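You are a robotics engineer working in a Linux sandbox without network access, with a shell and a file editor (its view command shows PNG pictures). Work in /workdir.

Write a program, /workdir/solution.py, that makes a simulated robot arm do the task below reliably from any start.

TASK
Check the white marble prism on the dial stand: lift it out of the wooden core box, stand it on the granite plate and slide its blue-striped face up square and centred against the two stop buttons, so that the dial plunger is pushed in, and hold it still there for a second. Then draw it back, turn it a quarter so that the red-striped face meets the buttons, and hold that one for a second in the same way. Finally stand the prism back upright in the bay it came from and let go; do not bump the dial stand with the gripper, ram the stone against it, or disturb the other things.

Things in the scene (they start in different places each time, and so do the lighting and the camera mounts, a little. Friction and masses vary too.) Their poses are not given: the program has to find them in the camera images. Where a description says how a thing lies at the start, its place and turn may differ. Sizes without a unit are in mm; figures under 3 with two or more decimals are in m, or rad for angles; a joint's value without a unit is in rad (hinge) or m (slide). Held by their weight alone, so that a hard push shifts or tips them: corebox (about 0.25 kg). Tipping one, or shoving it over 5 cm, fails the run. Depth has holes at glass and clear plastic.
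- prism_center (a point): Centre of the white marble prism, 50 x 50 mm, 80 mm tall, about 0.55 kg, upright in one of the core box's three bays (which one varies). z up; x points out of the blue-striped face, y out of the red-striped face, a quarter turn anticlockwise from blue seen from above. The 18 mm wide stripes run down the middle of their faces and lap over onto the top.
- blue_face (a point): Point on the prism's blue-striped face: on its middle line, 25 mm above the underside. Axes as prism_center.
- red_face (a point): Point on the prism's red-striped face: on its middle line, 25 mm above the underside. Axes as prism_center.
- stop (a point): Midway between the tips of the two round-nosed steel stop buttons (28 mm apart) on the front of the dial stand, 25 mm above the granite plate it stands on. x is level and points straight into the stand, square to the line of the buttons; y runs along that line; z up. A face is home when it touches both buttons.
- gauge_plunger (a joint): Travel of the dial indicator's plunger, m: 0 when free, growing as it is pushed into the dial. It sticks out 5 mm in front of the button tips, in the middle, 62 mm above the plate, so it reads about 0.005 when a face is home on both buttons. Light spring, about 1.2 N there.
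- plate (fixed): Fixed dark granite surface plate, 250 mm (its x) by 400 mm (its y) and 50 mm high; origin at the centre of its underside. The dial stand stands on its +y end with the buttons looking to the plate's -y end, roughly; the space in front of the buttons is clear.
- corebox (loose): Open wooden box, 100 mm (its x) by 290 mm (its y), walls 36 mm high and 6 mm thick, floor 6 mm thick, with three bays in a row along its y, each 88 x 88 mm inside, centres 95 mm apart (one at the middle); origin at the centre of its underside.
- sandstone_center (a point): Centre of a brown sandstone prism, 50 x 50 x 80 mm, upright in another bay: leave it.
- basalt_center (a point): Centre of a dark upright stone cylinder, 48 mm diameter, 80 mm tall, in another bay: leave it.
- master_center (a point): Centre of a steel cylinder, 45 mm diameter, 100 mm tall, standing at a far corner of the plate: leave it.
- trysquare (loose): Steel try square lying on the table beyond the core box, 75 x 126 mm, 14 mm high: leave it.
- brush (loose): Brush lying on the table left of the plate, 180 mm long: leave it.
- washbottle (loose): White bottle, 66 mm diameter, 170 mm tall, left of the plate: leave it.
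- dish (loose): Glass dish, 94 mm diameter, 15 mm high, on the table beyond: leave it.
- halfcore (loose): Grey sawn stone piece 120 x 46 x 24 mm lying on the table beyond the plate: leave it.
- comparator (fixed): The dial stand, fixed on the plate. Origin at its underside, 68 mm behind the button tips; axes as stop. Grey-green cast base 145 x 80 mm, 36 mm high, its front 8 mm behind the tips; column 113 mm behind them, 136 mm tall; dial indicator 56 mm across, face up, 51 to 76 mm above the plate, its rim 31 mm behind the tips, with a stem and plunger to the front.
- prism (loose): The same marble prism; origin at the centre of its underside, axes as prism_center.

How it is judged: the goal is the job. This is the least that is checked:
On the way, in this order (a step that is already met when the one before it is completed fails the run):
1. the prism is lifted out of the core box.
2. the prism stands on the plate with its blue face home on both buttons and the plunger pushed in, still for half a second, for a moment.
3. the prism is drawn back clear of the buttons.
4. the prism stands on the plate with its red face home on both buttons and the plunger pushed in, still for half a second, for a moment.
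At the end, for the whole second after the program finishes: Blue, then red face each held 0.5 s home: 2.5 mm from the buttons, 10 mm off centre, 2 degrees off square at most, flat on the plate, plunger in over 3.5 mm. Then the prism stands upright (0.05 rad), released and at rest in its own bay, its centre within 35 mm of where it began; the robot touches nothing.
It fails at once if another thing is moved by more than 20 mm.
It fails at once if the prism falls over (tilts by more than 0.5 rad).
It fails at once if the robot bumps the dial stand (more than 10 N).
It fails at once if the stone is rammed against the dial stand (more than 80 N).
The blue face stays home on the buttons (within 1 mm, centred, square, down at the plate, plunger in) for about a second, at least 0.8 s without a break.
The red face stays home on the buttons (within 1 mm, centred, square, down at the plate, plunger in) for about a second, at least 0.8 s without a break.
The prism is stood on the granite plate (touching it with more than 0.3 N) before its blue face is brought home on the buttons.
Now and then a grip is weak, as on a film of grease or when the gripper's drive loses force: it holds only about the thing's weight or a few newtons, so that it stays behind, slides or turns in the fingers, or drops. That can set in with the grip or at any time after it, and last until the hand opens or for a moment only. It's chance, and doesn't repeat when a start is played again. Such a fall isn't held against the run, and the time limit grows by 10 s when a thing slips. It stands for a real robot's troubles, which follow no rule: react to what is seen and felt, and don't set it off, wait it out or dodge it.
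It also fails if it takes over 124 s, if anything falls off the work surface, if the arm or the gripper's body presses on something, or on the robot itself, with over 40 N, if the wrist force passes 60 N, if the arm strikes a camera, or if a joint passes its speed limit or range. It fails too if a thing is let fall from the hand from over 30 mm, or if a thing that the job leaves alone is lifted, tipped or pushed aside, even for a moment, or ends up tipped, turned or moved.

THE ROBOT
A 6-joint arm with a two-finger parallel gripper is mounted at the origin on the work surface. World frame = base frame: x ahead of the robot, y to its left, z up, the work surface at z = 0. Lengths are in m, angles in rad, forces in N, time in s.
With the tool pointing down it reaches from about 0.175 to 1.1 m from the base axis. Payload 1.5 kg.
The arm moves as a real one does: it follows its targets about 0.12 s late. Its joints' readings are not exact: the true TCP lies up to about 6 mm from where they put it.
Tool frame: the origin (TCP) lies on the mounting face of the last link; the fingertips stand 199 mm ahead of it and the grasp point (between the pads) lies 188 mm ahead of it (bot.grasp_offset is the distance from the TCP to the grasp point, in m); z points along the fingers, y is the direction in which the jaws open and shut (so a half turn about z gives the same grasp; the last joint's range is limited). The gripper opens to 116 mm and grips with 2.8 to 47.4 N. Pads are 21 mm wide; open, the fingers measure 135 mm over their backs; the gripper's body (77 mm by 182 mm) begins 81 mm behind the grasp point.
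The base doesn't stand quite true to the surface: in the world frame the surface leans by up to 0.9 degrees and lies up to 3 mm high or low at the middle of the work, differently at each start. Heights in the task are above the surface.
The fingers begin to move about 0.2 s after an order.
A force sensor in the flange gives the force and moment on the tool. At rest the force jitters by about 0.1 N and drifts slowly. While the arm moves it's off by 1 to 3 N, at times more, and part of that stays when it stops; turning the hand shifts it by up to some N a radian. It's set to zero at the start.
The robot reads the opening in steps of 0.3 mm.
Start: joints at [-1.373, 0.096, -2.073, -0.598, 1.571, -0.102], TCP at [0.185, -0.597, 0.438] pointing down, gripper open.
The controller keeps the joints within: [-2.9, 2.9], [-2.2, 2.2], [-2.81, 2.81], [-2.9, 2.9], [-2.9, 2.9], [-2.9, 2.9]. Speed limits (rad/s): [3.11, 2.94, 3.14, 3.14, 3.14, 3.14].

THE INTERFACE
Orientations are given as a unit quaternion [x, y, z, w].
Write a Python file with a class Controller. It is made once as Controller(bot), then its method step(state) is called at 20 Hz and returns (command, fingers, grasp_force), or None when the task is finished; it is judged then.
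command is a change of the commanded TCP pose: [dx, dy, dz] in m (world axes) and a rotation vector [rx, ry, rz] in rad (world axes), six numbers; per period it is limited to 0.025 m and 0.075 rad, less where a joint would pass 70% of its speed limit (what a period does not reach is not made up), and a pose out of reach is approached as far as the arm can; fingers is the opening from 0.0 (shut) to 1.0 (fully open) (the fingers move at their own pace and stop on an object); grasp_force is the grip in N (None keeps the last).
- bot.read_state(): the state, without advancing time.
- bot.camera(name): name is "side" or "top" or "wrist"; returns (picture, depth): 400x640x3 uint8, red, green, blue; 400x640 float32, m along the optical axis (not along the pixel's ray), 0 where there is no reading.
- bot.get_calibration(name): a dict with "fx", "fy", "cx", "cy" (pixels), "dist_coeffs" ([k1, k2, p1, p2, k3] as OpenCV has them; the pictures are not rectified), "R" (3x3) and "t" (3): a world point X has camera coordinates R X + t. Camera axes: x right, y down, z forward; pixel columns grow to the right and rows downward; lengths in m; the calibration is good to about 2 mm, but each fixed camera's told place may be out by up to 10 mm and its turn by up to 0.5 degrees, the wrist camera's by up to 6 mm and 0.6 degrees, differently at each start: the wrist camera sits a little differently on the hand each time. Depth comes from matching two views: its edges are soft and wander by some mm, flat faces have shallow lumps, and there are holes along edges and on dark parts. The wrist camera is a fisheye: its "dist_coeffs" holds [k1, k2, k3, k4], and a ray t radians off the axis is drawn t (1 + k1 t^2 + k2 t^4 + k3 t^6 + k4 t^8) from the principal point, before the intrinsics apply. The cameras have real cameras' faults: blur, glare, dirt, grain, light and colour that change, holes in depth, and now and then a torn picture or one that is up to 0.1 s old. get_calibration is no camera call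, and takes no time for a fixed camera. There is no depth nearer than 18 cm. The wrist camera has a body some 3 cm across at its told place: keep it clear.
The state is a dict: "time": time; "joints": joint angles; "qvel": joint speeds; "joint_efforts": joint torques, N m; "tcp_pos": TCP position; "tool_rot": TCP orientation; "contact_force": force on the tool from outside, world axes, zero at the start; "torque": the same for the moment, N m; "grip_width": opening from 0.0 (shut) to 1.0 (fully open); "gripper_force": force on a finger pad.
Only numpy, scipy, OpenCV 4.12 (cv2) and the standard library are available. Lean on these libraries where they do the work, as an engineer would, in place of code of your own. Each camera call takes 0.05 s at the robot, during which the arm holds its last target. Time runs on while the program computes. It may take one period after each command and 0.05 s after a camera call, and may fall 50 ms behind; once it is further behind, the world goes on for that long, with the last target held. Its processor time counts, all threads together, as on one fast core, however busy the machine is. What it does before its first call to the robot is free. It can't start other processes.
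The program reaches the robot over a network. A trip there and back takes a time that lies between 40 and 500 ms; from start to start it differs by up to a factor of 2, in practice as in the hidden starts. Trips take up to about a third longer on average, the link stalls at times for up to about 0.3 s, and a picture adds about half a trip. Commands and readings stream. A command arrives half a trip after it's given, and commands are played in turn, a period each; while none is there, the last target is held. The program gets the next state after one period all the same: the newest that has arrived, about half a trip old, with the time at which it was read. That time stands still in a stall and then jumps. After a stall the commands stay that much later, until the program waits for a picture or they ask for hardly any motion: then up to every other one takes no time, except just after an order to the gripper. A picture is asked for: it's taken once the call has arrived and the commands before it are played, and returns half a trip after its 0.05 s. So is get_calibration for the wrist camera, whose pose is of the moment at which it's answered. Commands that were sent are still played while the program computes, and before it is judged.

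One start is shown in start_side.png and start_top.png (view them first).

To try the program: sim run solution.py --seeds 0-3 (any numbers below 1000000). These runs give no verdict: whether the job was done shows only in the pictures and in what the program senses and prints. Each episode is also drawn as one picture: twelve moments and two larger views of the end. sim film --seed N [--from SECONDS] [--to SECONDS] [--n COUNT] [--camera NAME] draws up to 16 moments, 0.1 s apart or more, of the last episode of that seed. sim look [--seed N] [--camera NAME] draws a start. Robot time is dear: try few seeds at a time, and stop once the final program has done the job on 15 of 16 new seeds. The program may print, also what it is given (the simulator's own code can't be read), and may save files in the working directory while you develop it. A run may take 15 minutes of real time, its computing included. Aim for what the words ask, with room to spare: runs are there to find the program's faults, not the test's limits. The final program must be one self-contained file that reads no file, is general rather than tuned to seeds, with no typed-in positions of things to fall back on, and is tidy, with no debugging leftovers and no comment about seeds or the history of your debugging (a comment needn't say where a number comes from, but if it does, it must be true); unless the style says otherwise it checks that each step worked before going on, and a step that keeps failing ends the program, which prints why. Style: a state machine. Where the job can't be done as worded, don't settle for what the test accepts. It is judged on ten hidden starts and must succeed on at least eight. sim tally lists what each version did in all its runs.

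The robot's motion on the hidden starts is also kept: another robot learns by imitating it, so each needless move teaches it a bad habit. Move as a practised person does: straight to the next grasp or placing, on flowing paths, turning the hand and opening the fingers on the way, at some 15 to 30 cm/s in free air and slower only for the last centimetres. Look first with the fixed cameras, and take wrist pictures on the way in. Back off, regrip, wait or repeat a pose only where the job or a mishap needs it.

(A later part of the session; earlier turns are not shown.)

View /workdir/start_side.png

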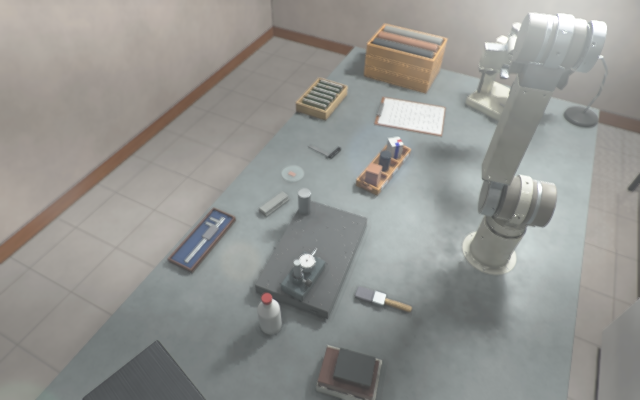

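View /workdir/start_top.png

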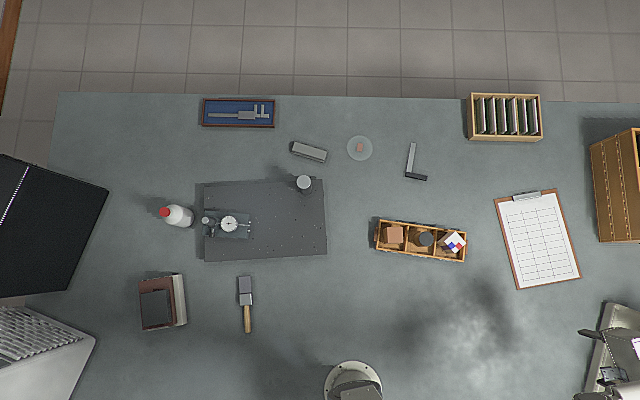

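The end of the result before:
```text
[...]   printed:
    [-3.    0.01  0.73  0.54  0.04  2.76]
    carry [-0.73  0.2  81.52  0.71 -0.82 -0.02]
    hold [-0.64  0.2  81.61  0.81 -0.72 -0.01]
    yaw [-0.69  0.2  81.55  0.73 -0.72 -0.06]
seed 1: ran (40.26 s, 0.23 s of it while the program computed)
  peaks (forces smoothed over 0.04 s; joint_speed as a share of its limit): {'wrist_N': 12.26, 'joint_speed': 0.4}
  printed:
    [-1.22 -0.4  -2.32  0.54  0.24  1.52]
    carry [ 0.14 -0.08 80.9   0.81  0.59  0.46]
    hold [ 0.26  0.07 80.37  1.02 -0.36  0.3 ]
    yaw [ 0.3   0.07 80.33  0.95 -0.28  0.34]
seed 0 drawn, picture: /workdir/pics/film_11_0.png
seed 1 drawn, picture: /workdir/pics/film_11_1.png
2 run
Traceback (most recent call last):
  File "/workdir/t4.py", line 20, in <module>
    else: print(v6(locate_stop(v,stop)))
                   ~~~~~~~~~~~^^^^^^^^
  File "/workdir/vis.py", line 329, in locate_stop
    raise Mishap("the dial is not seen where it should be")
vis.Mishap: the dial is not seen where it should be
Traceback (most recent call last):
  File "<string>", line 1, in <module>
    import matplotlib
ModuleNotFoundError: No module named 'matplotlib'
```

```bash
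cd /workdir; cat > t5.py <<'E'
from t4 import *
ims=[]
for i in [1040315,1302542]:
    log,pics,stop=pickle.load(open(f'd/p2_{i}.pkl','rb'));S=np.linalg.inv(stop);R=S[:3,:3]
    k0=[k for k,l in enumerate(log) if l[0]=='down'][0];f0=log[k0][1]['contact_force']*[1,1,0];m0=np.mean([l[1]['torque'] for l in log[k0-4:k0+1]],0)
    for k,(tag,st,v,h) in enumerate(log):
        if tag and k%(2 if tag in('close',) else 10 if tag=='carry' else 4)==0:
            print('%-5s %5.2f'%(tag,st['time']),'c %6.1f %5.1f %5.1f'%tuple(apply(S,v[:3])*1e3),'h %6.1f %5.1f %5.1f'%tuple(apply(S,h[:3])*1e3),'y %.1f'%np.degrees(wrap(2*(h[5]-yaw_of(stop)))/2),'F %5.1f %5.1f %5.1f'%tuple(R@(st['contact_force']-f0)),'M %d %d %d'%tuple(1e3*R@(st['torque']-m0)),'g %.1f %.0f'%(st['grip_width']*116,st['gripper_force']))
    ims.append(np.hstack([p[0][...,::-1] for p in pics[:3]]))
cv2.imwrite('a.png',np.vstack(ims))
E
python3 t5.py
```

View /workdir/a.png

```text
close  6.26 c -396.1 234.4  -1.0 h -396.4 233.7  27.2 y -9.0 F   0.7   2.3   0.4 M 66 -37 -9 g 67.3 0
close  6.35 c -396.1 234.4  -1.0 h -396.0 234.3  14.8 y -9.0 F   1.0   1.9   0.5 M 63 -35 0 g 67.3 0
close  6.46 c -396.1 234.4  -1.0 h -395.5 234.9   3.2 y -9.0 F   1.0   1.9  -0.4 M 63 -43 -1 g 67.3 0
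close  6.56 c -396.1 234.4  -1.0 h -395.2 235.2  -1.9 y -9.0 F   0.7   2.2  -0.5 M 62 -35 7 g 67.3 0
close  6.65 c -396.1 234.4  -1.0 h -395.5 234.8  -2.0 y -9.0 F   1.1   1.7   0.1 M 51 -34 1 g 67.3 0
close  6.75 c -396.1 234.4  -1.0 h -395.6 234.7  -1.9 y -9.0 F   1.5   1.7   0.3 M 50 -50 -6 g 62.1 0
close  6.85 c -396.1 234.4  -1.0 h -395.7 234.5  -1.8 y -9.0 F   3.4  -1.0   0.6 M 32 -455 -24 g 50.0 3
close  6.96 c -396.1 234.4  -1.0 h -395.7 234.6  -1.9 y -9.0 F   0.9   2.9   0.8 M 399 65 1 g 50.0 30
close  7.06 c -396.1 234.4  -1.0 h -395.7 234.6  -1.8 y -9.0 F   0.7   2.9   0.7 M 423 91 -2 g 50.0 30
close  7.15 c -396.1 234.4  -1.0 h -395.7 234.6  -1.8 y -9.0 F   0.5   3.1   0.5 M 421 122 0 g 50.0 30
lift   7.25 c -396.2 234.4   8.5 h -395.7 234.6  -1.8 y -9.0 F   0.4   3.2   0.5 M 430 149 -4 g 50.0 30
lift   7.45 c -396.5 234.6  64.4 h -395.7 234.6  -1.9 y -9.0 F   0.1   3.0   0.7 M 473 205 46 g 50.0 30
lift   7.66 c -396.7 234.8  99.0 h -394.8 235.6   3.7 y -9.1 F   1.1   1.8  -8.6 M 53 -45 -5 g 50.0 30
carry  8.14 c -347.6 201.0  99.0 h -393.6 235.7  98.2 y -9.0 F   0.3   1.9  -6.3 M 36 40 -8 g 50.0 30
carry  8.65 c -229.3 119.4  99.1 h -333.4 193.4  97.5 y -7.9 F  -1.1   1.9  -6.6 M 74 19 0 g 50.0 30
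carry  9.16 c -111.0  37.7  99.2 h -209.0 107.3  97.9 y -5.5 F   0.5   0.8  -5.6 M 22 -34 -10 g 50.0 30
carry  9.65 c  -61.9   3.9  99.2 h  -98.2  31.4  97.6 y -3.3 F  -0.0   0.2  -5.7 M 10 -77 0 g 50.0 30
carry 10.67 c  -60.6   1.3  69.2 h  -61.9   4.2  98.8 y -2.8 F   0.3   0.6  -5.9 M 37 -10 -10 g 50.0 30
carry 11.17 c  -43.6   0.0  50.2 h  -60.0   1.3  59.4 y -0.4 F   0.4   1.0  -7.6 M -4 -32 4 g 50.0 30
carry 11.67 c  -43.0   0.0  50.0 h  -42.1  -0.1  50.3 y 0.2 F  -0.0   0.4  -5.8 M 11 -51 1 g 50.0 30
down  12.17 c  -43.0  -0.0  49.4 h  -42.0  -0.1  50.2 y 0.1 F  -0.1   0.1  -5.9 M 2 -3 5 g 50.0 30
down  12.36 c  -43.0  -0.0  48.8 h  -42.0  -0.1  50.2 y 0.1 F  -0.2  -0.1  -6.1 M -2 -1 3 g 50.0 30
down  12.57 c  -43.0  -0.0  48.2 h  -41.9  -0.4  50.1 y 0.1 F   0.3  -0.0  -5.9 M -11 -7 -2 g 50.0 30
down  12.78 c  -43.0   0.0  47.6 h  -42.0  -0.1  48.9 y 0.1 F   0.3   0.4  -6.1 M 28 -15 -10 g 50.0 30
down  12.97 c  -43.0  -0.0  47.0 h  -42.0  -0.4  48.6 y 0.1 F  -0.1   0.1  -5.5 M 3 -12 -6 g 50.0 30
down  13.17 c  -43.0  -0.0  46.4 h  -42.0  -0.5  48.1 y 0.1 F   0.2   0.1  -5.5 M 7 -7 12 g 50.0 30
down  13.37 c  -43.0  -0.0  45.8 h  -42.0  -0.6  47.5 y 0.1 F   0.0   0.4  -5.6 M 14 -16 0 g 50.0 30
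down  13.57 c  -43.0  -0.0  45.2 h  -42.0  -0.7  47.0 y 0.1 F   0.2   0.4  -5.8 M 23 -29 -4 g 50.0 30
down  13.77 c  -43.0  -0.0  44.6 h  -42.7  -0.8  46.4 y 0.0 F   0.2   0.3  -5.6 M -7 -10 -2 g 50.0 30
down  13.97 c  -43.0  -0.0  44.0 h  -42.8  -0.9  45.9 y 0.0 F   0.2   0.6  -5.5 M 20 -9 -13 g 50.0 30
down  14.17 c  -43.0  -0.0  43.4 h  -42.8  -1.0  45.4 y 0.0 F   0.5   0.5  -5.5 M 27 -27 -4 g 50.0 30
down  14.37 c  -43.0  -0.0  42.8 h  -42.8  -1.1  44.8 y 0.0 F   0.3   0.6  -5.5 M 13 -18 -6 g 50.0 30
down  14.57 c  -43.0  -0.0  42.2 h  -42.9  -1.2  44.3 y 0.0 F   0.1   0.4  -5.5 M 29 -12 -3 g 50.0 30
down  14.77 c  -43.0  -0.0  41.9 h  -42.9  -1.3  43.7 y 0.0 F   0.2   0.2  -5.7 M 20 -14 0 g 50.0 30
down  14.97 c  -43.0  -0.0  41.9 h  -42.8  -1.7  43.7 y 0.0 F  -0.0   1.3  -1.1 M 318 -44 1 g 50.0 30
down  15.17 c  -43.0  -0.0  41.9 h  -42.8  -1.9  43.6 y 0.0 F   0.0   2.5   3.4 M 670 -33 0 g 50.0 30
down  15.38 c  -43.0  -0.0  41.9 h  -42.8  -1.9  43.6 y 0.0 F  -0.1   3.1   6.3 M 919 -12 2 g 50.0 30
down  15.57 c  -43.0  -0.0  41.9 h  -42.8  -1.9  43.6 y 0.0 F  -0.2   3.2   6.6 M 926 -6 7 g 50.0 30
up    15.77 c  -43.0  -0.0  42.0 h  -42.8  -1.9  43.6 y 0.0 F  -0.3   3.1   6.5 M 927 -6 -1 g 50.0 30
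up    15.97 c  -43.0  -0.0  42.1 h  -42.8  -1.9  43.6 y 0.0 F  -0.1   3.1   6.3 M 927 -8 2 g 50.0 30
up    16.17 c  -43.0  -0.0  42.2 h  -42.8  -1.9  43.6 y 0.0 F  -0.2   3.1   6.4 M 922 -6 0 g 50.0 30
up    16.37 c  -43.0   0.0  42.3 h  -42.8  -1.9  43.6 y 0.0 F  -0.2   3.1   6.5 M 924 5 5 g 50.0 30
up    16.57 c  -43.0  -0.0  42.4 h  -42.8  -1.9  43.6 y 0.0 F   0.0   3.0   6.4 M 926 -1 6 g 50.0 30
up    16.77 c  -43.0  -0.0  42.6 h  -42.8  -1.9  43.6 y 0.0 F  -0.3   3.2   6.3 M 927 -12 4 g 50.0 30
up    16.97 c  -43.0   0.0  42.7 h  -42.8  -1.9  43.6 y 0.0 F  -0.3   3.2   6.3 M 922 -10 10 g 50.0 30
up    17.17 c  -43.0  -0.0  42.8 h  -42.8  -1.9  43.6 y 0.0 F  -0.2   3.2   6.5 M 936 -9 4 g 50.0 30
up    17.37 c  -43.0  -0.0  42.9 h  -42.8  -1.9  43.6 y 0.0 F  -0.1   3.2   6.3 M 926 -4 17 g 50.0 30
up    17.57 c  -43.0  -0.0  43.0 h  -42.8  -1.9  43.6 y 0.0 F  -0.1   3.2   6.1 M 927 8 0 g 50.0 30
up    17.77 c  -43.0   0.0  43.2 h  -42.8  -1.9  43.6 y 0.0 F  -0.2   3.3   6.3 M 927 0 -2 g 50.0 30
up    17.97 c  -43.0  -0.0  43.3 h  -42.8  -1.9  43.6 y 0.0 F  -0.3   3.2   6.3 M 926 -9 3 g 50.0 30
up    18.17 c  -43.0  -0.0  43.4 h  -42.8  -1.9  43.6 y 0.0 F   0.0   3.1   6.4 M 926 -2 3 g 50.0 30
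up    18.37 c  -43.0  -0.0  43.5 h  -42.8  -1.9  43.6 y 0.0 F  -0.2   3.2   6.3 M 927 -5 5 g 50.0 30
up    18.57 c  -43.0   0.0  43.6 h  -42.8  -1.9  43.6 y 0.0 F  -0.1   3.2   6.4 M 923 -7 -8 g 50.0 30
up    18.77 c  -43.0  -0.0  43.8 h  -42.8  -1.9  43.6 y 0.0 F  -0.2   3.3   6.3 M 931 -12 4 g 50.0 30
up    18.97 c  -43.0  -0.0  43.9 h  -42.8  -1.9  43.6 y 0.0 F   0.0   3.4   6.3 M 929 -19 4 g 50.0 30
up    19.17 c  -43.0  -0.0  44.0 h  -42.8  -1.9  43.6 y 0.0 F  -0.0   3.0   6.3 M 927 -3 3 g 50.0 30
up    19.38 c  -43.0  -0.0  44.1 h  -42.8  -1.9  43.6 y 0.0 F  -0.1   3.3   6.3 M 920 -2 6 g 50.0 30
up    19.57 c  -43.0  -0.0  44.2 h  -42.8  -1.9  43.6 y 0.0 F  -0.3   3.1   6.5 M 925 -4 5 g 50.0 30
up    19.77 c  -43.0  -0.0  44.4 h  -42.8  -1.9  43.6 y 0.0 F  -0.1   3.0   6.3 M 928 -6 -3 g 50.0 30
up    19.97 c  -43.0  -0.0  44.5 h  -42.8  -1.9  43.6 y 0.0 F  -0.3   2.9   6.5 M 923 -2 2 g 50.0 30
up    20.17 c  -43.0  -0.0  44.6 h  -42.8  -1.9  43.6 y 0.0 F  -0.1   3.2   6.4 M 920 -15 7 g 50.0 30
up    20.37 c  -43.0   0.0  44.7 h  -42.8  -1.9  43.6 y 0.0 F  -0.2   3.2   6.5 M 927 -11 6 g 50.0 30
up    20.57 c  -43.0  -0.0  44.8 h  -42.8  -1.9  43.6 y 0.0 F  -0.1   3.1   6.3 M 917 -1 2 g 50.0 30
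up    20.77 c  -43.0  -0.0  45.0 h  -42.8  -1.9  43.6 y 0.0 F  -0.1   3.1   6.4 M 924 -10 8 g 50.0 30
up    20.97 c  -43.0   0.0  45.1 h  -42.8  -1.9  43.6 y 0.0 F  -0.1   3.1   6.2 M 926 -5 9 g 50.0 30
up    21.18 c  -43.0  -0.0  45.2 h  -42.8  -1.9  43.6 y 0.0 F  -0.1   3.3   6.4 M 923 -18 5 g 50.0 30
up    21.38 c  -43.0  -0.0  45.3 h  -42.8  -1.9  43.6 y 0.0 F  -0.2   3.1   6.6 M 917 -13 0 g 50.0 30
up    21.57 c  -43.0  -0.0  45.4 h  -42.8  -1.9  43.6 y 0.0 F   0.1   2.9   6.3 M 920 -15 -3 g 50.0 30
up    21.77 c  -43.0   0.0  45.6 h  -42.8  -1.9  43.6 y 0.0 F  -0.2   3.1   6.3 M 924 -9 -2 g 50.0 30
up    21.97 c  -43.0  -0.0  45.7 h  -42.8  -1.9  43.6 y 0.0 F  -0.1   3.0   6.4 M 922 -12 2 g 50.0 30
up    22.17 c  -43.0  -0.0  45.8 h  -42.8  -1.9  43.6 y 0.0 F  -0.1   3.2   6.4 M 923 -7 3 g 50.0 30
up    22.37 c  -43.0  -0.0  45.9 h  -42.8  -1.9  43.6 y 0.0 F   0.2   3.1   6.5 M 929 -5 1 g 50.0 30
up    22.57 c  -43.0   0.0  46.0 h  -42.8  -1.9  43.6 y 0.0 F  -0.2   3.0   6.4 M 920 -7 -2 g 50.0 30
up    22.77 c  -43.0  -0.0  46.2 h  -42.8  -1.9  43.6 y 0.0 F  -0.2   3.1   6.2 M 926 -14 -3 g 50.0 30
up    22.97 c  -43.0   0.0  46.3 h  -42.8  -1.9  43.6 y 0.0 F  -0.3   3.2   6.3 M 933 -11 3 g 50.0 30
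up    23.17 c  -43.0  -0.0  46.4 h  -42.8  -1.9  43.6 y 0.0 F  -0.1   3.1   6.3 M 929 -6 -3 g 50.0 30
up    23.37 c  -43.0  -0.0  46.5 h  -42.8  -1.9  43.7 y 0.0 F   0.4  -0.7   1.2 M -107 -97 0 g 50.0 30
up    23.57 c  -43.0  -0.0  46.5 h  -43.0   0.3  43.6 y 0.0 F   0.1  -0.2  -5.7 M -17 -13 -5 g 50.0 30
up    23.77 c  -43.0  -0.0  46.5 h  -43.0   0.8  45.0 y 0.0 F   0.2   0.2  -5.8 M -3 -6 -6 g 50.0 30
slide 23.97 c  -41.5  -0.0  46.5 h  -43.0   0.5  45.8 y 0.0 F   0.3   0.3  -6.3 M 2 -18 -1 g 50.0 30
slide 24.17 c  -36.0   0.0  46.5 h  -43.0   0.8  45.8 y 0.0 F   0.3   0.2  -6.2 M 0 -24 -2 g 50.0 30
slide 24.38 c  -30.5  -0.0  46.5 h  -43.0   0.8  45.8 y -0.1 F   0.2   0.1  -6.1 M -14 -7 2 g 50.0 30
slide 24.57 c  -28.9  -0.0  46.5 h  -39.1   1.4  45.8 y -0.2 F   0.3  -0.0  -5.6 M 0 -4 -3 g 50.0 30
slide 24.77 c  -28.5  -0.0  46.5 h  -31.4   0.5  47.4 y -0.0 F   0.3   0.6  -5.9 M -2 -41 5 g 50.0 30
slide 24.97 c  -28.1  -0.0  46.5 h  -28.8  -0.6  48.6 y 0.0 F  -1.0   0.5  -5.9 M 28 199 -1 g 50.0 30
slide 25.17 c  -27.7  -0.0  46.5 h  -28.5  -0.6  47.8 y 0.0 F  -0.9   0.2  -6.0 M 10 162 0 g 50.0 30
slide 25.37 c  -27.3  -0.0  46.5 h  -28.1  -0.4  46.9 y 0.0 F  -1.0   0.4  -5.7 M 13 199 -8 g 50.0 30
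slide 25.57 c  -26.9  -0.0  46.5 h  -27.6  -0.4  46.8 y 0.0 F  -1.3   0.2  -5.8 M 14 208 -1 g 50.0 30
slide 25.77 c  -26.5  -0.0  46.5 h  -27.2  -0.1  46.5 y 0.0 F  -1.3   0.1  -5.3 M -11 230 4 g 50.0 30
slide 25.97 c  -26.1  -0.0  46.5 h  -26.7  -0.2  46.6 y 0.0 F  -1.4   0.4  -5.3 M -1 240 -7 g 50.0 30
slide 26.17 c  -25.7  -0.0  46.5 h  -26.3  -0.2  46.6 y 0.0 F  -1.4   0.3  -5.4 M 0 245 -11 g 50.0 30
slide 26.37 c  -25.3  -0.0  46.5 h  -25.9  -0.2  46.6 y 0.0 F  -1.7   0.4  -5.7 M 6 266 0 g 50.0 30
slide 26.57 c  -24.9  -0.0  46.5 h  -25.5  -0.2  46.6 y 0.0 F  -1.7   0.5  -5.8 M 20 278 9 g 50.0 30
slide 26.77 c  -24.5  -0.0  46.5 h  -25.1  -0.2  46.6 y 0.0 F  -1.7   0.6  -6.1 M 32 289 -4 g 50.0 30
slide 26.92 c  -24.1  -0.0  46.5 h  -24.8  -0.2  46.6 y 0.0 F  -1.9   0.5  -6.1 M 37 303 -2 g 50.0 30
slide 27.17 c  -23.7  -0.0  46.5 h  -24.4  -0.2  46.6 y 0.0 F  -2.6   0.7  -6.1 M 93 500 10 g 50.0 30
slide 27.37 c  -23.3  -0.0  46.5 h  -24.3  -0.2  46.6 y 0.0 F  -2.7   0.6  -6.3 M 103 512 4 g 50.0 30
hold  27.57 c  -23.0  -0.0  46.5 h  -24.2  -0.3  46.7 y -0.0 F  -6.8   0.9  -5.6 M 167 1453 -7 g 50.0 30
hold  27.77 c  -23.0  -0.0  46.5 h  -24.1  -0.3  46.7 y -0.0 F  -7.7   1.4  -5.7 M 262 1678 9 g 50.0 30
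hold  27.97 c  -23.0  -0.0  46.5 h  -24.1  -0.3  46.7 y -0.1 F  -8.7   1.9  -5.5 M 327 1882 3 g 50.0 30
hold  28.17 c  -23.0  -0.0  46.5 h  -24.1  -0.3  46.7 y -0.1 F  -8.5   1.7  -5.1 M 331 1883 23 g 50.0 30
hold  28.37 c  -23.0  -0.0  46.5 h  -24.1  -0.3  46.7 y -0.1 F  -8.6   2.0  -5.3 M 327 1893 32 g 50.0 30
hold  28.57 c  -23.0  -0.0  46.5 h  -24.1  -0.3  46.7 y -0.1 F  -8.6   1.8  -5.3 M 334 1895 25 g 50.0 30
hold  28.77 c  -23.0  -0.0  46.5 h  -24.1  -0.3  46.7 y -0.1 F  -8.7   1.8  -5.3 M 331 1884 17 g 50.0 30
yaw   29.44 c  -23.0  -0.1  46.5 h  -24.1  -0.3  46.7 y -0.1 F  -8.6   1.9  -5.5 M 332 1884 27 g 50.0 30
yaw   29.64 c  -23.0  -0.3  46.5 h  -24.1  -0.3  46.7 y -0.1 F  -8.5   1.7  -5.3 M 336 1887 12 g 50.0 30
yaw   29.84 c  -23.0  -0.4  46.5 h  -24.1  -0.3  46.7 y 0.0 F  -8.7   0.6  -5.9 M 75 1862 -27 g 50.0 30
yaw   30.04 c  -23.0  -0.6  46.5 h  -24.1  -0.6  46.6 y 0.4 F  -9.1   1.8  -4.7 M 335 1950 -62 g 50.0 30
yaw   30.15 c  -23.0  -0.7  46.5 h  -24.1  -0.8  46.6 y 0.6 F  -9.1   1.3  -5.0 M 217 1978 -96 g 50.0 30
yaw   30.44 c  -23.0  -0.8  46.5 h  -24.2  -1.0  46.6 y 1.1 F  -9.5   0.9  -5.0 M 232 2086 -106 g 50.0 30
yaw   30.64 c  -23.0  -0.8  46.5 h  -24.2  -1.1  46.6 y 1.2 F  -9.6   0.9  -5.2 M 215 2125 -114 g 50.0 30
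yaw   30.84 c  -23.0  -0.8  46.5 h  -24.3  -1.2  46.6 y 1.4 F  -9.8   1.0  -4.8 M 249 2194 -122 g 50.0 30
yaw   31.04 c  -23.0  -0.8  46.5 h  -24.3  -1.2  46.6 y 1.6 F -10.3   1.1  -4.9 M 262 2246 -124 g 50.0 30
yaw   31.24 c  -23.0  -0.7  46.5 h  -24.3  -1.3  46.6 y 1.7 F -10.2   1.1  -4.9 M 282 2269 -125 g 50.0 30
yaw   31.45 c  -23.0  -0.6  46.5 h  -24.3  -1.3  46.6 y 1.7 F -10.4   1.0  -4.7 M 269 2277 -115 g 50.0 30
yaw   31.64 c  -23.0  -0.5  46.5 h  -24.3  -1.3  46.6 y 1.7 F -10.4   1.4  -4.7 M 319 2273 -102 g 50.0 30
yaw   31.84 c  -23.0  -0.3  46.5 h  -24.3  -1.3  46.6 y 1.5 F  -9.5   1.5  -5.4 M 330 2101 -97 g 50.0 30
yaw   32.04 c  -23.0  -0.2  46.5 h  -24.2  -1.3  46.6 y 1.2 F  -8.4   1.2  -5.8 M 343 1911 -79 g 50.0 30
yaw   32.24 c  -23.0  -0.0  46.5 h  -24.2  -1.2  46.6 y 0.9 F  -7.6   1.4  -6.0 M 328 1685 -75 g 50.0 30
yaw   32.44 c  -23.0   0.1  46.5 h  -24.2  -1.3  46.6 y 0.5 F  -6.6   1.5  -5.8 M 292 1486 -44 g 50.0 30
yaw   32.64 c  -23.0   0.3  46.5 h  -24.2  -1.3  46.6 y 0.1 F  -6.8   1.5  -5.5 M 282 1438 18 g 50.0 30
yaw   32.84 c  -23.0   0.5  46.5 h  -24.2  -1.2  46.6 y -0.3 F  -6.7   1.9  -5.6 M 354 1499 72 g 50.0 30
yaw   33.04 c  -23.0   0.6  46.5 h  -24.2  -1.2  46.6 y -0.7 F  -7.4   2.3  -5.5 M 402 1656 113 g 50.0 30
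yaw   33.24 c  -23.0   0.7  46.5 h  -24.2  -1.2  46.6 y -1.1 F  -8.4   2.2  -5.5 M 450 1906 128 g 50.0 30
yaw   33.44 c  -23.0   0.8  46.5 h  -24.3  -1.2  46.6 y -1.4 F  -9.2   2.5  -5.4 M 494 2135 167 g 50.0 30
yaw   33.64 c  -23.0   0.8  46.5 h  -24.3  -1.2  46.5 y -1.7 F -10.0   2.8  -5.7 M 559 2318 165 g 50.0 30
yaw   33.85 c  -23.0   0.8  46.5 h  -24.3  -1.2  46.6 y -1.9 F -10.4   2.9  -5.8 M 531 2357 161 g 50.0 30
yaw   34.04 c  -23.0   0.8  46.5 h  -24.4  -1.2  46.6 y -2.0 F -10.7   3.0  -5.5 M 592 2444 180 g 50.0 30
yaw   34.25 c  -23.0   0.7  46.5 h  -24.4  -1.2  46.6 y -2.0 F -10.8   3.3  -5.5 M 598 2462 180 g 50.0 30
yaw   34.45 c  -23.0   0.6  46.5 h  -24.4  -1.2  46.5 y -2.0 F -10.8   3.3  -5.6 M 598 2453 180 g 50.0 30
yaw   34.64 c  -23.0   0.5  46.5 h  -24.4  -1.3  46.6 y -2.0 F -10.5   2.4  -6.1 M 426 2394 151 g 50.0 30
yaw   34.84 c  -23.0   0.3  46.5 h  -24.3  -1.3  46.6 y -1.8 F  -9.5   0.3  -7.1 M -50 2227 85 g 50.0 30
yaw   35.03 c  -23.0   0.2  46.5 h  -24.3  -1.3  46.6 y -1.5 F  -8.7  -0.5  -6.8 M -238 2027 68 g 50.0 30
yaw   35.25 c  -23.0  -0.0  46.5 h  -24.3  -1.3  46.7 y -1.1 F  -7.9  -0.7  -5.7 M -286 1785 44 g 50.0 30
yaw   35.44 c  -23.0  -0.0  46.5 h  -24.2  -1.3  46.7 y -0.7 F  -7.1  -0.7  -5.9 M -264 1532 33 g 50.0 30
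back  36.10 c  -26.1   0.0  46.5 h  -24.2  -1.3  46.7 y -0.2 F  -6.3  -0.6  -5.6 M -215 1364 -7 g 50.0 30
back  36.30 c  -38.5  -0.0  46.5 h  -24.1  -1.3  46.7 y -0.2 F  -6.2  -0.6  -5.7 M -224 1359 -2 g 50.0 30
back  36.50 c  -54.5   0.0  46.5 h  -24.2  -1.3  46.7 y -0.0 F  -6.0  -0.8  -5.8 M -242 1335 -43 g 50.0 30
back  36.70 c  -66.9  -0.0  46.5 h  -30.4  -2.6  46.7 y 0.4 F   1.1   0.0  -5.3 M -30 -107 -1 g 50.0 30
open  36.90 c  -70.0   0.0  46.5 h  -49.8  -0.5  45.0 y 0.1 F   0.4   0.3  -6.3 M 46 -1 4 g 50.0 30
open  37.10 c  -70.0   0.0  46.5 h  -65.0  -0.4  46.3 y -0.0 F  -0.2   0.0  -5.4 M 7 23 -3 g 50.0 30
open  37.30 c  -70.0   0.0  46.5 h  -69.8  -0.4  46.6 y -0.0 F  -0.0   0.1  -5.8 M 0 8 -3 g 50.0 30
open  37.50 c  -70.0   0.0  46.5 h  -69.8  -1.3  47.7 y 0.0 F   0.0   0.1  -0.1 M 15 -10 -6 g 60.9 0
open  37.70 c  -70.0   0.0  46.5 h  -69.9  -1.3  47.9 y 0.0 F   0.1   0.4  -0.1 M 6 -2 -2 g 84.5 0
open  37.90 c  -70.0   0.0  46.5 h  -69.9  -1.3  47.9 y 0.0 F   0.2   0.4   0.2 M 8 -10 -12 g 86.9 0
open  38.10 c  -70.0   0.0  46.5 h  -69.9  -1.3  47.9 y 0.0 F   0.2   0.2   0.4 M 12 -4 -8 g 86.9 0
close  5.76 c -455.3  55.4   2.0 h -456.9  51.1  29.2 y 52.9 F   5.0  -4.8   0.3 M -45 -3 111 g 67.3 0
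< truncated lines 148-151 >
...   1.4 y 52.9 F   4.8  -5.0   0.1 M -38 -33 105 g 67.3 0
close  6.26 c -455.3  55.4   2.0 h -455.2  55.0   1.3 y 52.9 F   5.0  -4.5  -0.0 M -33 -30 99 g 58.2 0
close  6.36 c -455.3  55.4   2.0 h -455.3  55.0   1.3 y 52.9 F   5.7  -4.9  -0.4 M -169 -295 113 g 50.0 30
close  6.46 c -455.3  55.4   2.0 h -455.4  55.1   1.3 y 52.9 F   5.7  -4.5  -0.3 M -115 -214 96 g 50.0 30
close  6.56 c -455.3  55.4   2.0 h -455.3  55.1   1.3 y 52.9 F   4.7  -6.3   0.0 M -409 -56 94 g 50.0 30
close  6.66 c -455.3  55.4   2.0 h -455.3  55.1   1.3 y 52.9 F   4.8  -6.5  -0.0 M -479 -27 99 g 50.0 30
lift   6.85 c -455.4  55.5  22.6 h -455.3  55.1   1.3 y 52.9 F   4.8  -6.6   0.1 M -463 -18 96 g 50.0 30
lift   7.06 c -455.8  55.8  81.4 h -455.1  55.8   1.9 y 52.9 F   4.5  -5.3  -6.1 M -108 3 107 g 50.0 30
carry  7.25 c -455.2  55.8 102.0 h -453.4  59.9  28.8 y 52.9 F   4.5  -4.8  -7.1 M -78 -8 105 g 50.0 30
carry  7.76 c -383.9  46.1 102.0 h -448.1  57.0 100.5 y 53.5 F   3.0  -4.4  -4.6 M 4 101 96 g 50.0 30
carry  8.26 c -236.4  26.3 102.0 h -343.9  39.4 101.9 y 64.2 F   5.2  -4.6  -5.5 M -37 2 113 g 50.0 30
carry  8.76 c -103.4   8.4 102.0 h -190.3  22.5 102.5 y 79.7 F   8.0  -5.6  -5.6 M -19 -87 152 g 50.0 30
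carry  9.26 c  -64.1   3.1 102.0 h  -79.6   6.4 102.6 y -89.0 F  10.4  -4.7  -5.1 M -29 -151 167 g 50.0 30
carry 10.15 c  -64.0   2.8  98.6 h  -64.2   2.6 102.4 y -87.5 F   9.6  -4.6  -4.6 M -26 -45 183 g 50.0 30
carry 10.65 c  -62.7   1.9  84.3 h  -64.3   3.2  94.5 y 78.8 F   8.1  -5.1  -5.1 M -27 -61 165 g 50.0 30
carry 11.15 c  -61.0   0.7  67.0 h  -62.1   1.6  78.9 y 46.3 F   3.8  -4.8  -5.2 M -29 -8 94 g 50.0 30
carry 11.65 c  -60.1   0.0  56.6 h  -60.4   0.5  62.5 y 13.8 F   0.4  -1.8  -5.1 M -18 -5 31 g 50.0 30
carry 12.15 c  -43.6   0.0  50.2 h  -59.4  -0.4  56.1 y 0.2 F  -0.4  -0.4  -5.1 M -34 68 -3 g 50.0 30
carry 12.65 c  -43.0   0.0  50.0 h  -42.2   0.2  49.5 y 0.1 F   0.2  -0.1  -4.9 M 1 7 3 g 50.0 30
down  13.05 c  -43.0   0.0  49.7 h  -42.2   0.1  49.6 y 0.1 F   0.1   0.1  -4.9 M 0 -4 7 g 50.0 30
down  13.25 c  -43.0   0.0  49.1 h  -42.2   0.1  49.6 y 0.1 F   0.1  -0.1  -5.0 M -4 2 -5 g 50.0 30
down  13.45 c  -43.0   0.0  48.5 h  -42.1  -0.2  49.8 y 0.1 F  -0.2  -0.2  -5.0 M -5 -2 11 g 50.0 30
down  13.65 c  -43.0   0.0  47.9 h  -42.0  -0.4  50.0 y 0.1 F   0.1  -0.3  -5.2 M -6 -5 6 g 50.0 30
down  13.85 c  -43.0   0.0  47.3 h  -42.0  -0.6  49.8 y 0.1 F   0.3  -0.3  -5.5 M -3 -8 3 g 50.0 30
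down  14.05 c  -43.0  -0.0  46.7 h  -42.0  -0.4  48.3 y 0.1 F   0.2  -0.3  -5.2 M 6 0 6 g 50.0 30
down  14.25 c  -43.0   0.0  46.1 h  -42.1  -0.5  47.6 y 0.1 F   0.2  -0.3  -4.9 M 5 -9 0 g 50.0 30
down  14.45 c  -43.0   0.0  45.5 h  -42.1  -0.6  47.1 y 0.1 F   0.2   0.3  -5.2 M 0 -7 3 g 50.0 30
down  14.65 c  -43.0   0.0  44.9 h  -42.3  -0.8  46.6 y 0.1 F   0.1  -0.0  -5.1 M 8 -11 -4 g 50.0 30
down  14.85 c  -43.0   0.0  44.3 h  -42.9  -1.0  46.0 y 0.0 F   0.4  -0.1  -5.0 M -1 -4 -4 g 50.0 30
down  15.05 c  -43.0   0.0  43.7 h  -42.8  -1.1  45.5 y 0.0 F   0.4   0.1  -5.2 M 2 -6 -10 g 50.0 30
down  15.24 c  -43.0   0.0  43.1 h  -42.8  -1.2  45.0 y 0.0 F   0.2  -0.2  -5.2 M -1 4 1 g 50.0 30
down  15.45 c  -43.0  -0.0  42.5 h  -42.8  -1.3  44.4 y -0.0 F  -0.1  -0.1  -5.1 M 3 -2 8 g 50.0 30
down  15.65 c  -43.0   0.0  42.1 h  -42.7  -1.6  44.3 y -0.0 F  -0.2   0.7  -1.9 M 231 -10 15 g 50.0 30
down  15.85 c  -43.0   0.0  42.1 h  -42.6  -2.0  44.2 y -0.0 F  -0.2   2.1   4.4 M 673 25 10 g 50.0 30
down  16.05 c  -43.0   0.0  42.1 h  -42.5  -2.2  44.2 y -0.0 F  -0.3   2.8   6.7 M 876 48 4 g 50.0 30
down  16.25 c  -43.0   0.0  42.1 h  -42.5  -2.2  44.2 y -0.0 F  -0.4   2.9   6.7 M 880 56 8 g 50.0 30
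down  16.45 c  -43.0   0.0  42.1 h  -42.6  -2.2  44.2 y -0.0 F  -0.4   2.8   6.7 M 867 57 6 g 50.0 30
up    16.65 c  -43.0   0.0  42.1 h  -42.5  -2.2  44.2 y -0.0 F  -0.3   2.8   6.7 M 875 47 9 g 50.0 30
up    16.85 c  -43.0   0.0  42.2 h  -42.5  -2.2  44.2 y -0.0 F  -0.3   3.1   6.7 M 873 52 7 g 50.0 30
up    17.04 c  -43.0  -0.0  42.3 h  -42.5  -2.2  44.2 y -0.0 F  -0.6   3.1   6.6 M 883 52 -1 g 50.0 30
up    17.25 c  -43.0   0.0  42.4 h  -42.6  -2.2  44.2 y -0.0 F  -0.4   2.8   6.7 M 879 59 8 g 50.0 30
up    17.45 c  -43.0   0.0  42.6 h  -42.5  -2.2  44.2 y -0.0 F  -0.2   3.0   6.8 M 879 56 2 g 50.0 30
up    17.65 c  -43.0  -0.0  42.7 h  -42.5  -2.2  44.2 y -0.0 F  -0.4   3.0   6.6 M 886 46 19 g 50.0 30
up    17.85 c  -43.0   0.0  42.8 h  -42.6  -2.2  44.2 y -0.0 F  -0.3   2.8   6.8 M 874 48 7 g 50.0 30
up    18.05 c  -43.0   0.0  42.9 h  -42.6  -2.2  44.2 y -0.0 F  -0.3   3.0   6.8 M 880 54 13 g 50.0 30
up    18.25 c  -43.0   0.0  43.0 h  -42.5  -2.2  44.2 y -0.0 F  -0.5   2.8   6.8 M 877 62 5 g 50.0 30
up    18.45 c  -43.0   0.0  43.2 h  -42.5  -2.2  44.2 y -0.0 F  -0.2   3.1   6.7 M 879 52 8 g 50.0 30
up    18.65 c  -43.0   0.0  43.3 h  -42.6  -2.2  44.3 y -0.0 F  -0.3   2.9   6.7 M 876 52 10 g 50.0 30
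up    18.85 c  -43.0   0.0  43.4 h  -42.5  -2.2  44.2 y -0.0 F  -0.3   2.8   6.8 M 882 46 2 g 50.0 30
up    19.05 c  -43.0   0.0  43.5 h  -42.6  -2.2  44.2 y -0.0 F  -0.1   2.8   6.7 M 877 56 16 g 50.0 30
up    19.25 c  -43.0   0.0  43.6 h  -42.5  -2.2  44.2 y -0.0 F  -0.5   2.9   7.0 M 884 43 7 g 50.0 30
up    19.45 c  -43.0   0.0  43.8 h  -42.5  -2.2  44.2 y -0.0 F  -0.6   2.9   6.8 M 881 51 9 g 50.0 30
up    19.65 c  -43.0   0.0  43.9 h  -42.5  -2.2  44.2 y -0.0 F  -0.4   2.8   6.7 M 874 57 1 g 50.0 30
up    19.85 c  -43.0  -0.0  44.0 h  -42.5  -2.2  44.2 y -0.0 F  -0.4   3.0   6.8 M 873 59 1 g 50.0 30
up    20.05 c  -43.0   0.0  44.1 h  -42.5  -2.2  44.2 y -0.0 F  -0.3   3.1   6.7 M 881 58 2 g 50.0 30
up    20.25 c  -43.0   0.0  44.2 h  -42.5  -2.2  44.2 y -0.0 F  -0.5   2.9   6.7 M 877 48 3 g 50.0 30
up    20.45 c  -43.0   0.0  44.4 h  -42.6  -2.2  44.2 y -0.0 F  -0.3   2.9   6.7 M 885 55 3 g 50.0 30
up    20.65 c  -43.0   0.0  44.5 h  -42.5  -2.2  44.2 y -0.0 F  -0.4   3.0   6.6 M 884 48 5 g 50.0 30
up    20.85 c  -43.0   0.0  44.6 h  -42.6  -2.2  44.2 y -0.0 F  -0.4   3.0   6.7 M 878 52 2 g 50.0 30
up    21.05 c  -43.0   0.0  44.7 h  -42.5  -2.2  44.2 y -0.0 F  -0.5   3.0   6.8 M 875 47 10 g 50.0 30
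up    21.25 c  -43.0   0.0  44.8 h  -42.5  -2.2  44.2 y -0.0 F  -0.5   2.7   6.7 M 884 55 8 g 50.0 30
up    21.45 c  -43.0   0.0  45.0 h  -42.6  -2.2  44.2 y -0.0 F  -0.4   3.0   6.8 M 875 48 17 g 50.0 30
up    21.65 c  -43.0   0.0  45.1 h  -42.5  -2.2  44.2 y -0.0 F  -0.3   3.0   6.7 M 877 50 7 g 50.0 30
up    21.85 c  -43.0  -0.0  45.2 h  -42.6  -2.2  44.2 y -0.0 F  -0.4   3.0   6.8 M 880 60 13 g 50.0 30
up    22.05 c  -43.0   0.0  45.3 h  -42.5  -2.2  44.2 y -0.0 F  -0.6   2.8   6.7 M 880 47 8 g 50.0 30
up    22.25 c  -43.0   0.0  45.4 h  -42.6  -2.2  44.3 y -0.0 F  -0.4   2.9   6.7 M 875 64 7 g 50.0 30
up    22.45 c  -43.0   0.0  45.6 h  -42.5  -2.2  44.2 y -0.0 F  -0.5   2.9   6.6 M 886 46 8 g 50.0 30
up    22.65 c  -43.0   0.0  45.7 h  -42.6  -2.2  44.2 y -0.0 F  -0.5   3.1   6.6 M 876 53 6 g 50.0 30
up    22.85 c  -43.0   0.0  45.8 h  -42.5  -2.2  44.2 y -0.0 F  -0.7   2.9   6.7 M 882 45 9 g 50.0 30
up    23.05 c  -43.0   0.0  45.9 h  -42.6  -2.2  44.2 y -0.0 F  -0.3   3.0   6.7 M 879 59 7 g 50.0 30
up    23.25 c  -43.0   0.0  46.0 h  -42.6  -2.2  44.2 y -0.0 F  -0.6   3.0   6.9 M 884 53 6 g 50.0 30
up    23.45 c  -43.0   0.0  46.2 h  -42.6  -2.2  44.2 y -0.0 F  -0.3   3.0   6.9 M 883 58 1 g 50.0 30
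up    23.65 c  -43.0   0.0  46.3 h  -42.6  -2.2  44.2 y -0.0 F  -0.5   3.1   6.8 M 871 55 4 g 50.0 30
up    23.85 c  -43.0   0.0  46.4 h  -42.6  -2.2  44.2 y -0.0 F  -0.6   2.9   6.9 M 878 50 3 g 50.0 30
up    24.05 c  -43.0  -0.0  46.5 h  -42.5  -2.2  44.2 y -0.0 F  -0.5   3.0   6.8 M 877 49 -3 g 50.0 30
up    24.25 c  -43.0   0.0  46.6 h  -42.6  -2.2  44.2 y -0.0 F  -0.4   2.9   6.9 M 871 56 -2 g 50.0 30
up    24.45 c  -43.0   0.0  46.8 h  -42.5  -2.2  44.2 y -0.0 F  -0.4   3.0   6.9 M 870 51 4 g 50.0 30
up    24.65 c  -43.0   0.0  46.8 h  -42.6  -2.0  44.3 y -0.0 F   0.7  -1.3   1.3 M -208 -139 -10 g 50.0 30
up    24.85 c  -43.0   0.0  46.8 h  -43.2   0.3  44.3 y -0.0 F  -0.1  -0.8  -4.0 M -75 -38 -2 g 50.0 30
up    25.05 c  -43.0   0.0  46.8 h  -43.4   1.1  45.1 y -0.0 F   0.1  -0.4  -5.4 M -17 -6 0 g 50.0 30
slide 25.25 c  -40.0   0.0  46.8 h  -43.3   0.9  45.8 y -0.0 F   0.2  -0.6  -5.2 M -9 3 6 g 50.0 30
slide 25.44 c  -33.5   0.0  46.8 h  -43.2   0.9  45.9 y -0.0 F   0.3  -0.5  -5.2 M -5 -5 10 g 50.0 30
slide 25.65 c  -29.2   0.0  46.8 h  -41.7   1.9  45.6 y -0.2 F  -0.3  -0.6  -5.5 M -33 26 0 g 50.0 30
slide 25.85 c  -28.7   0.0  46.8 h  -33.3   1.4  48.0 y -0.1 F   0.3  -0.7  -5.2 M -20 -56 6 g 50.0 30
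slide 26.05 c  -28.3   0.0  46.8 h  -29.0  -0.2  48.0 y 0.0 F  -1.9  -0.7  -4.8 M -13 273 -3 g 50.0 30
slide 26.25 c  -27.9   0.0  46.8 h  -28.6   0.1  46.8 y 0.0 F  -1.2  -0.2  -5.4 M 34 203 3 g 50.0 30
slide 26.45 c  -27.5   0.0  46.8 h  -28.1  -0.1  46.8 y 0.0 F  -1.5   0.2  -5.5 M 37 226 14 g 50.0 30
slide 26.65 c  -27.1  -0.0  46.8 h  -27.6  -0.2  46.9 y 0.0 F  -1.5   0.0  -5.3 M 32 243 2 g 50.0 30
slide 26.85 c  -26.7   0.0  46.8 h  -27.2  -0.3  47.0 y 0.0 F  -1.5   0.0  -5.3 M 42 244 10 g 50.0 30
slide 27.05 c  -26.3   0.0  46.8 h  -26.8  -0.2  46.9 y 0.0 F  -1.4  -0.1  -5.1 M -1 241 -2 g 50.0 30
slide 27.25 c  -25.9   0.0  46.8 h  -26.4  -0.2  46.9 y 0.0 F  -1.7  -0.1  -5.2 M 1 255 2 g 50.0 30
slide 27.45 c  -25.5   0.0  46.8 h  -26.0  -0.2  46.9 y 0.0 F  -1.6  -0.3  -5.7 M 9 269 6 g 50.0 30
slide 27.65 c  -25.1   0.0  46.8 h  -25.6  -0.2  46.9 y 0.0 F  -1.8   0.0  -5.6 M 34 290 2 g 50.0 30
slide 27.85 c  -24.7   0.0  46.8 h  -25.2  -0.3  46.9 y 0.0 F  -1.5   0.1  -5.4 M 40 289 1 g 50.0 30
slide 28.05 c  -24.3   0.0  46.8 h  -24.9  -0.3  46.9 y 0.0 F  -2.7   0.0  -5.0 M 98 555 0 g 50.0 30
slide 28.25 c  -23.9   0.0  46.8 h  -24.8  -0.3  46.9 y -0.0 F  -4.9   0.5  -4.8 M 163 1014 -7 g 50.0 30
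hold  28.45 c  -23.6   0.0  46.8 h  -24.7  -0.3  46.9 y -0.0 F  -6.9   0.3  -4.0 M 118 1449 -6 g 50.0 30
hold  28.65 c  -23.6   0.0  46.8 h  -24.7  -0.4  46.8 y -0.1 F  -8.5   0.6  -3.7 M 142 1795 -9 g 50.0 30
hold  28.85 c  -23.6   0.0  46.8 h  -24.6  -0.4  46.8 y -0.1 F  -8.8   0.3  -3.9 M 155 1881 5 g 50.0 30
hold  29.05 c  -23.6   0.0  46.8 h  -24.7  -0.4  46.8 y -0.1 F  -8.9   0.3  -3.8 M 146 1882 1 g 50.0 30
hold  29.25 c  -23.6   0.0  46.8 h  -24.7  -0.4  46.8 y -0.1 F  -8.8   0.3  -3.6 M 156 1878 -1 g 50.0 30
hold  29.45 c  -23.6   0.0  46.8 h  -24.7  -0.4  46.8 y -0.1 F  -8.8   0.3  -3.7 M 156 1876 2 g 50.0 30
hold  29.65 c  -23.6   0.0  46.8 h  -24.7  -0.4  46.8 y -0.1 F  -8.8   0.4  -3.8 M 147 1875 -6 g 50.0 30
yaw   30.18 c  -23.6  -0.1  46.8 h  -24.7  -0.4  46.8 y -0.1 F  -8.8   0.5  -4.0 M 156 1864 -4 g 50.0 30
yaw   30.38 c  -23.6  -0.3  46.8 h  -24.7  -0.4  46.7 y -0.1 F  -8.9   0.3  -3.6 M 159 1880 -3 g 50.0 30
yaw   30.58 c  -23.6  -0.5  46.8 h  -24.7  -0.4  46.8 y 0.2 F  -8.2  -1.0  -4.9 M -122 1801 -82 g 50.0 30
yaw   30.78 c  -23.6  -0.6  46.8 h  -24.7  -0.5  46.8 y 0.6 F  -7.8  -1.7  -5.8 M -316 1776 -141 g 50.0 30
yaw   30.98 c  -23.6  -0.7  46.8 h  -24.8  -0.8  46.7 y 0.9 F  -9.7   0.4  -3.6 M 198 2076 -108 g 50.0 30
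yaw   31.18 c  -23.6  -0.8  46.8 h  -24.8  -1.0  46.7 y 1.2 F  -9.8   0.3  -3.8 M 139 2170 -127 g 50.0 30
yaw   31.38 c  -23.6  -0.8  46.8 h  -24.8  -1.1  46.7 y 1.5 F -10.5  -0.3  -3.7 M -11 2214 -149 g 50.0 30
yaw   31.58 c  -23.6  -0.8  46.8 h  -24.9  -1.2  46.7 y 1.7 F -10.6   0.1  -3.6 M 52 2278 -142 g 50.0 30
yaw   31.78 c  -23.6  -0.8  46.8 h  -24.9  -1.2  46.7 y 1.7 F -10.3   0.1  -3.5 M 51 2308 -151 g 50.0 30
yaw   31.98 c  -23.6  -0.7  46.8 h  -24.9  -1.2  46.7 y 1.7 F -10.5   0.1  -3.6 M 44 2312 -143 g 50.0 30
yaw   32.18 c  -23.6  -0.6  46.8 h  -24.9  -1.2  46.7 y 1.7 F -10.5   0.2  -3.5 M 51 2315 -148 g 50.0 30
yaw   32.38 c  -23.6  -0.5  46.8 h  -24.8  -1.2  46.7 y 1.6 F -10.1   0.9  -3.7 M 184 2237 -125 g 50.0 30
yaw   32.58 c  -23.6  -0.4  46.8 h  -24.8  -1.1  46.7 y 1.4 F  -9.2   1.6  -4.3 M 284 2056 -92 g 50.0 30
yaw   32.78 c  -23.6  -0.2  46.8 h  -24.8  -1.1  46.6 y 1.1 F  -8.3   1.9  -4.9 M 359 1851 -81 g 50.0 30
yaw   32.98 c  -23.6  -0.0  46.8 h  -24.7  -1.1  46.7 y 0.7 F  -7.4   1.5  -4.9 M 362 1601 -54 g 50.0 30
yaw   33.18 c  -23.6   0.2  46.8 h  -24.7  -1.1  46.7 y 0.3 F  -6.6   1.3  -4.9 M 295 1410 -24 g 50.0 30
yaw   33.38 c  -23.6   0.3  46.8 h  -24.7  -1.1  46.6 y -0.1 F  -6.4   1.6  -5.0 M 321 1382 39 g 50.0 30
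yaw   33.58 c  -23.6   0.5  46.8 h  -24.7  -1.1  46.7 y -0.5 F  -6.6   1.8  -5.0 M 335 1461 70 g 50.0 30
yaw   33.78 c  -23.6   0.6  46.8 h  -24.8  -1.1  46.7 y -0.9 F  -7.6   1.7  -5.1 M 375 1644 121 g 50.0 30
yaw   33.98 c  -23.6   0.7  46.8 h  -24.8  -1.1  46.6 y -1.3 F  -8.7   2.2  -5.0 M 464 1898 138 g 50.0 30
yaw   34.18 c  -23.6   0.8  46.8 h  -24.8  -1.1  46.6 y -1.6 F  -9.6   2.1  -5.0 M 492 2109 150 g 50.0 30
yaw   34.38 c  -23.6   0.8  46.8 h  -24.9  -1.1  46.6 y -1.8 F -10.5   2.5  -4.9 M 498 2262 160 g 50.0 30
yaw   34.58 c  -23.6   0.8  46.8 h  -24.9  -1.1  46.6 y -2.0 F -10.8   2.4  -4.9 M 487 2378 166 g 50.0 30
yaw   34.78 c  -23.6   0.8  46.8 h  -24.9  -1.1  46.6 y -2.0 F -11.1   2.6  -5.0 M 542 2438 165 g 50.0 30
yaw   34.98 c  -23.6   0.7  46.8 h  -24.9  -1.1  46.6 y -2.0 F -11.0   2.5  -5.1 M 531 2435 171 g 50.0 30
yaw   35.18 c  -23.6   0.6  46.8 h  -24.9  -1.1  46.6 y -2.0 F -11.2   2.7  -4.9 M 540 2430 168 g 50.0 30
yaw   35.38 c  -23.6   0.5  46.8 h  -24.9  -1.1  46.6 y -1.9 F -10.3   1.0  -6.1 M 142 2276 115 g 50.0 30
yaw   35.58 c  -23.6   0.3  46.8 h  -24.9  -1.1  46.6 y -1.6 F  -9.4  -0.6  -6.4 M -221 2077 63 g 50.0 30
yaw   35.78 c  -23.6   0.2  46.8 h  -24.8  -1.2  46.7 y -1.3 F  -8.8  -0.9  -5.2 M -272 1872 54 g 50.0 30
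yaw   35.98 c  -23.6   0.0  46.8 h  -24.8  -1.2  46.7 y -1.0 F  -7.2  -1.0  -4.9 M -295 1624 23 g 50.0 30
yaw   36.18 c  -23.6   0.0  46.8 h  -24.7  -1.2  46.7 y -0.5 F  -6.3  -1.0  -4.6 M -269 1401 9 g 50.0 30
back  36.72 c  -26.7   0.0  46.8 h  -24.7  -1.2  46.7 y -0.2 F  -6.3  -0.7  -5.2 M -223 1351 -16 g 50.0 30
back  36.92 c  -38.9   0.0  46.8 h  -24.7  -1.2  46.7 y -0.2 F  -6.3  -0.9  -5.0 M -272 1334 -28 g 50.0 30
back  37.12 c  -54.7   0.0  46.8 h  -24.9  -1.3  46.7 y 0.2 F  -1.3   0.6  -5.9 M 112 333 -8 g 50.0 30
back  37.32 c  -66.9   0.0  46.8 h  -38.4  -0.3  45.3 y 0.3 F   1.0  -0.1  -5.4 M -4 -1 -3 g 50.0 30
open  37.52 c  -70.0   0.0  46.8 h  -57.3  -0.0  46.3 y 0.0 F   0.1  -0.5  -4.9 M -12 39 18 g 50.0 30
open  37.72 c  -70.0   0.0  46.8 h  -68.4  -0.4  46.9 y -0.1 F   0.3  -0.5  -5.3 M -12 38 -3 g 50.0 30
open  37.92 c  -70.0   0.0  46.8 h  -69.9  -0.4  46.9 y -0.0 F   0.4   0.4  -3.9 M 58 6 0 g 50.0 3
open  38.12 c  -70.0   0.0  46.8 h  -69.7  -1.3  48.1 y -0.0 F   0.1  -0.1   0.2 M -11 7 9 g 71.5 0
open  38.32 c  -70.0   0.0  46.8 h  -69.7  -1.2  48.1 y -0.0 F   0.3   0.0  -0.0 M 3 -5 2 g 86.6 0
open  38.52 c  -70.0   0.0  46.8 h  -69.8  -1.3  48.1 y -0.0 F   0.2  -0.4   0.0 M -1 -7 5 g 86.9 0
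open  38.72 c  -70.0   0.0  46.8 h  -69.7  -1.3  48.1 y -0.0 F   0.4  -0.3   0.1 M -10 -2 5 g 86.9 0
```

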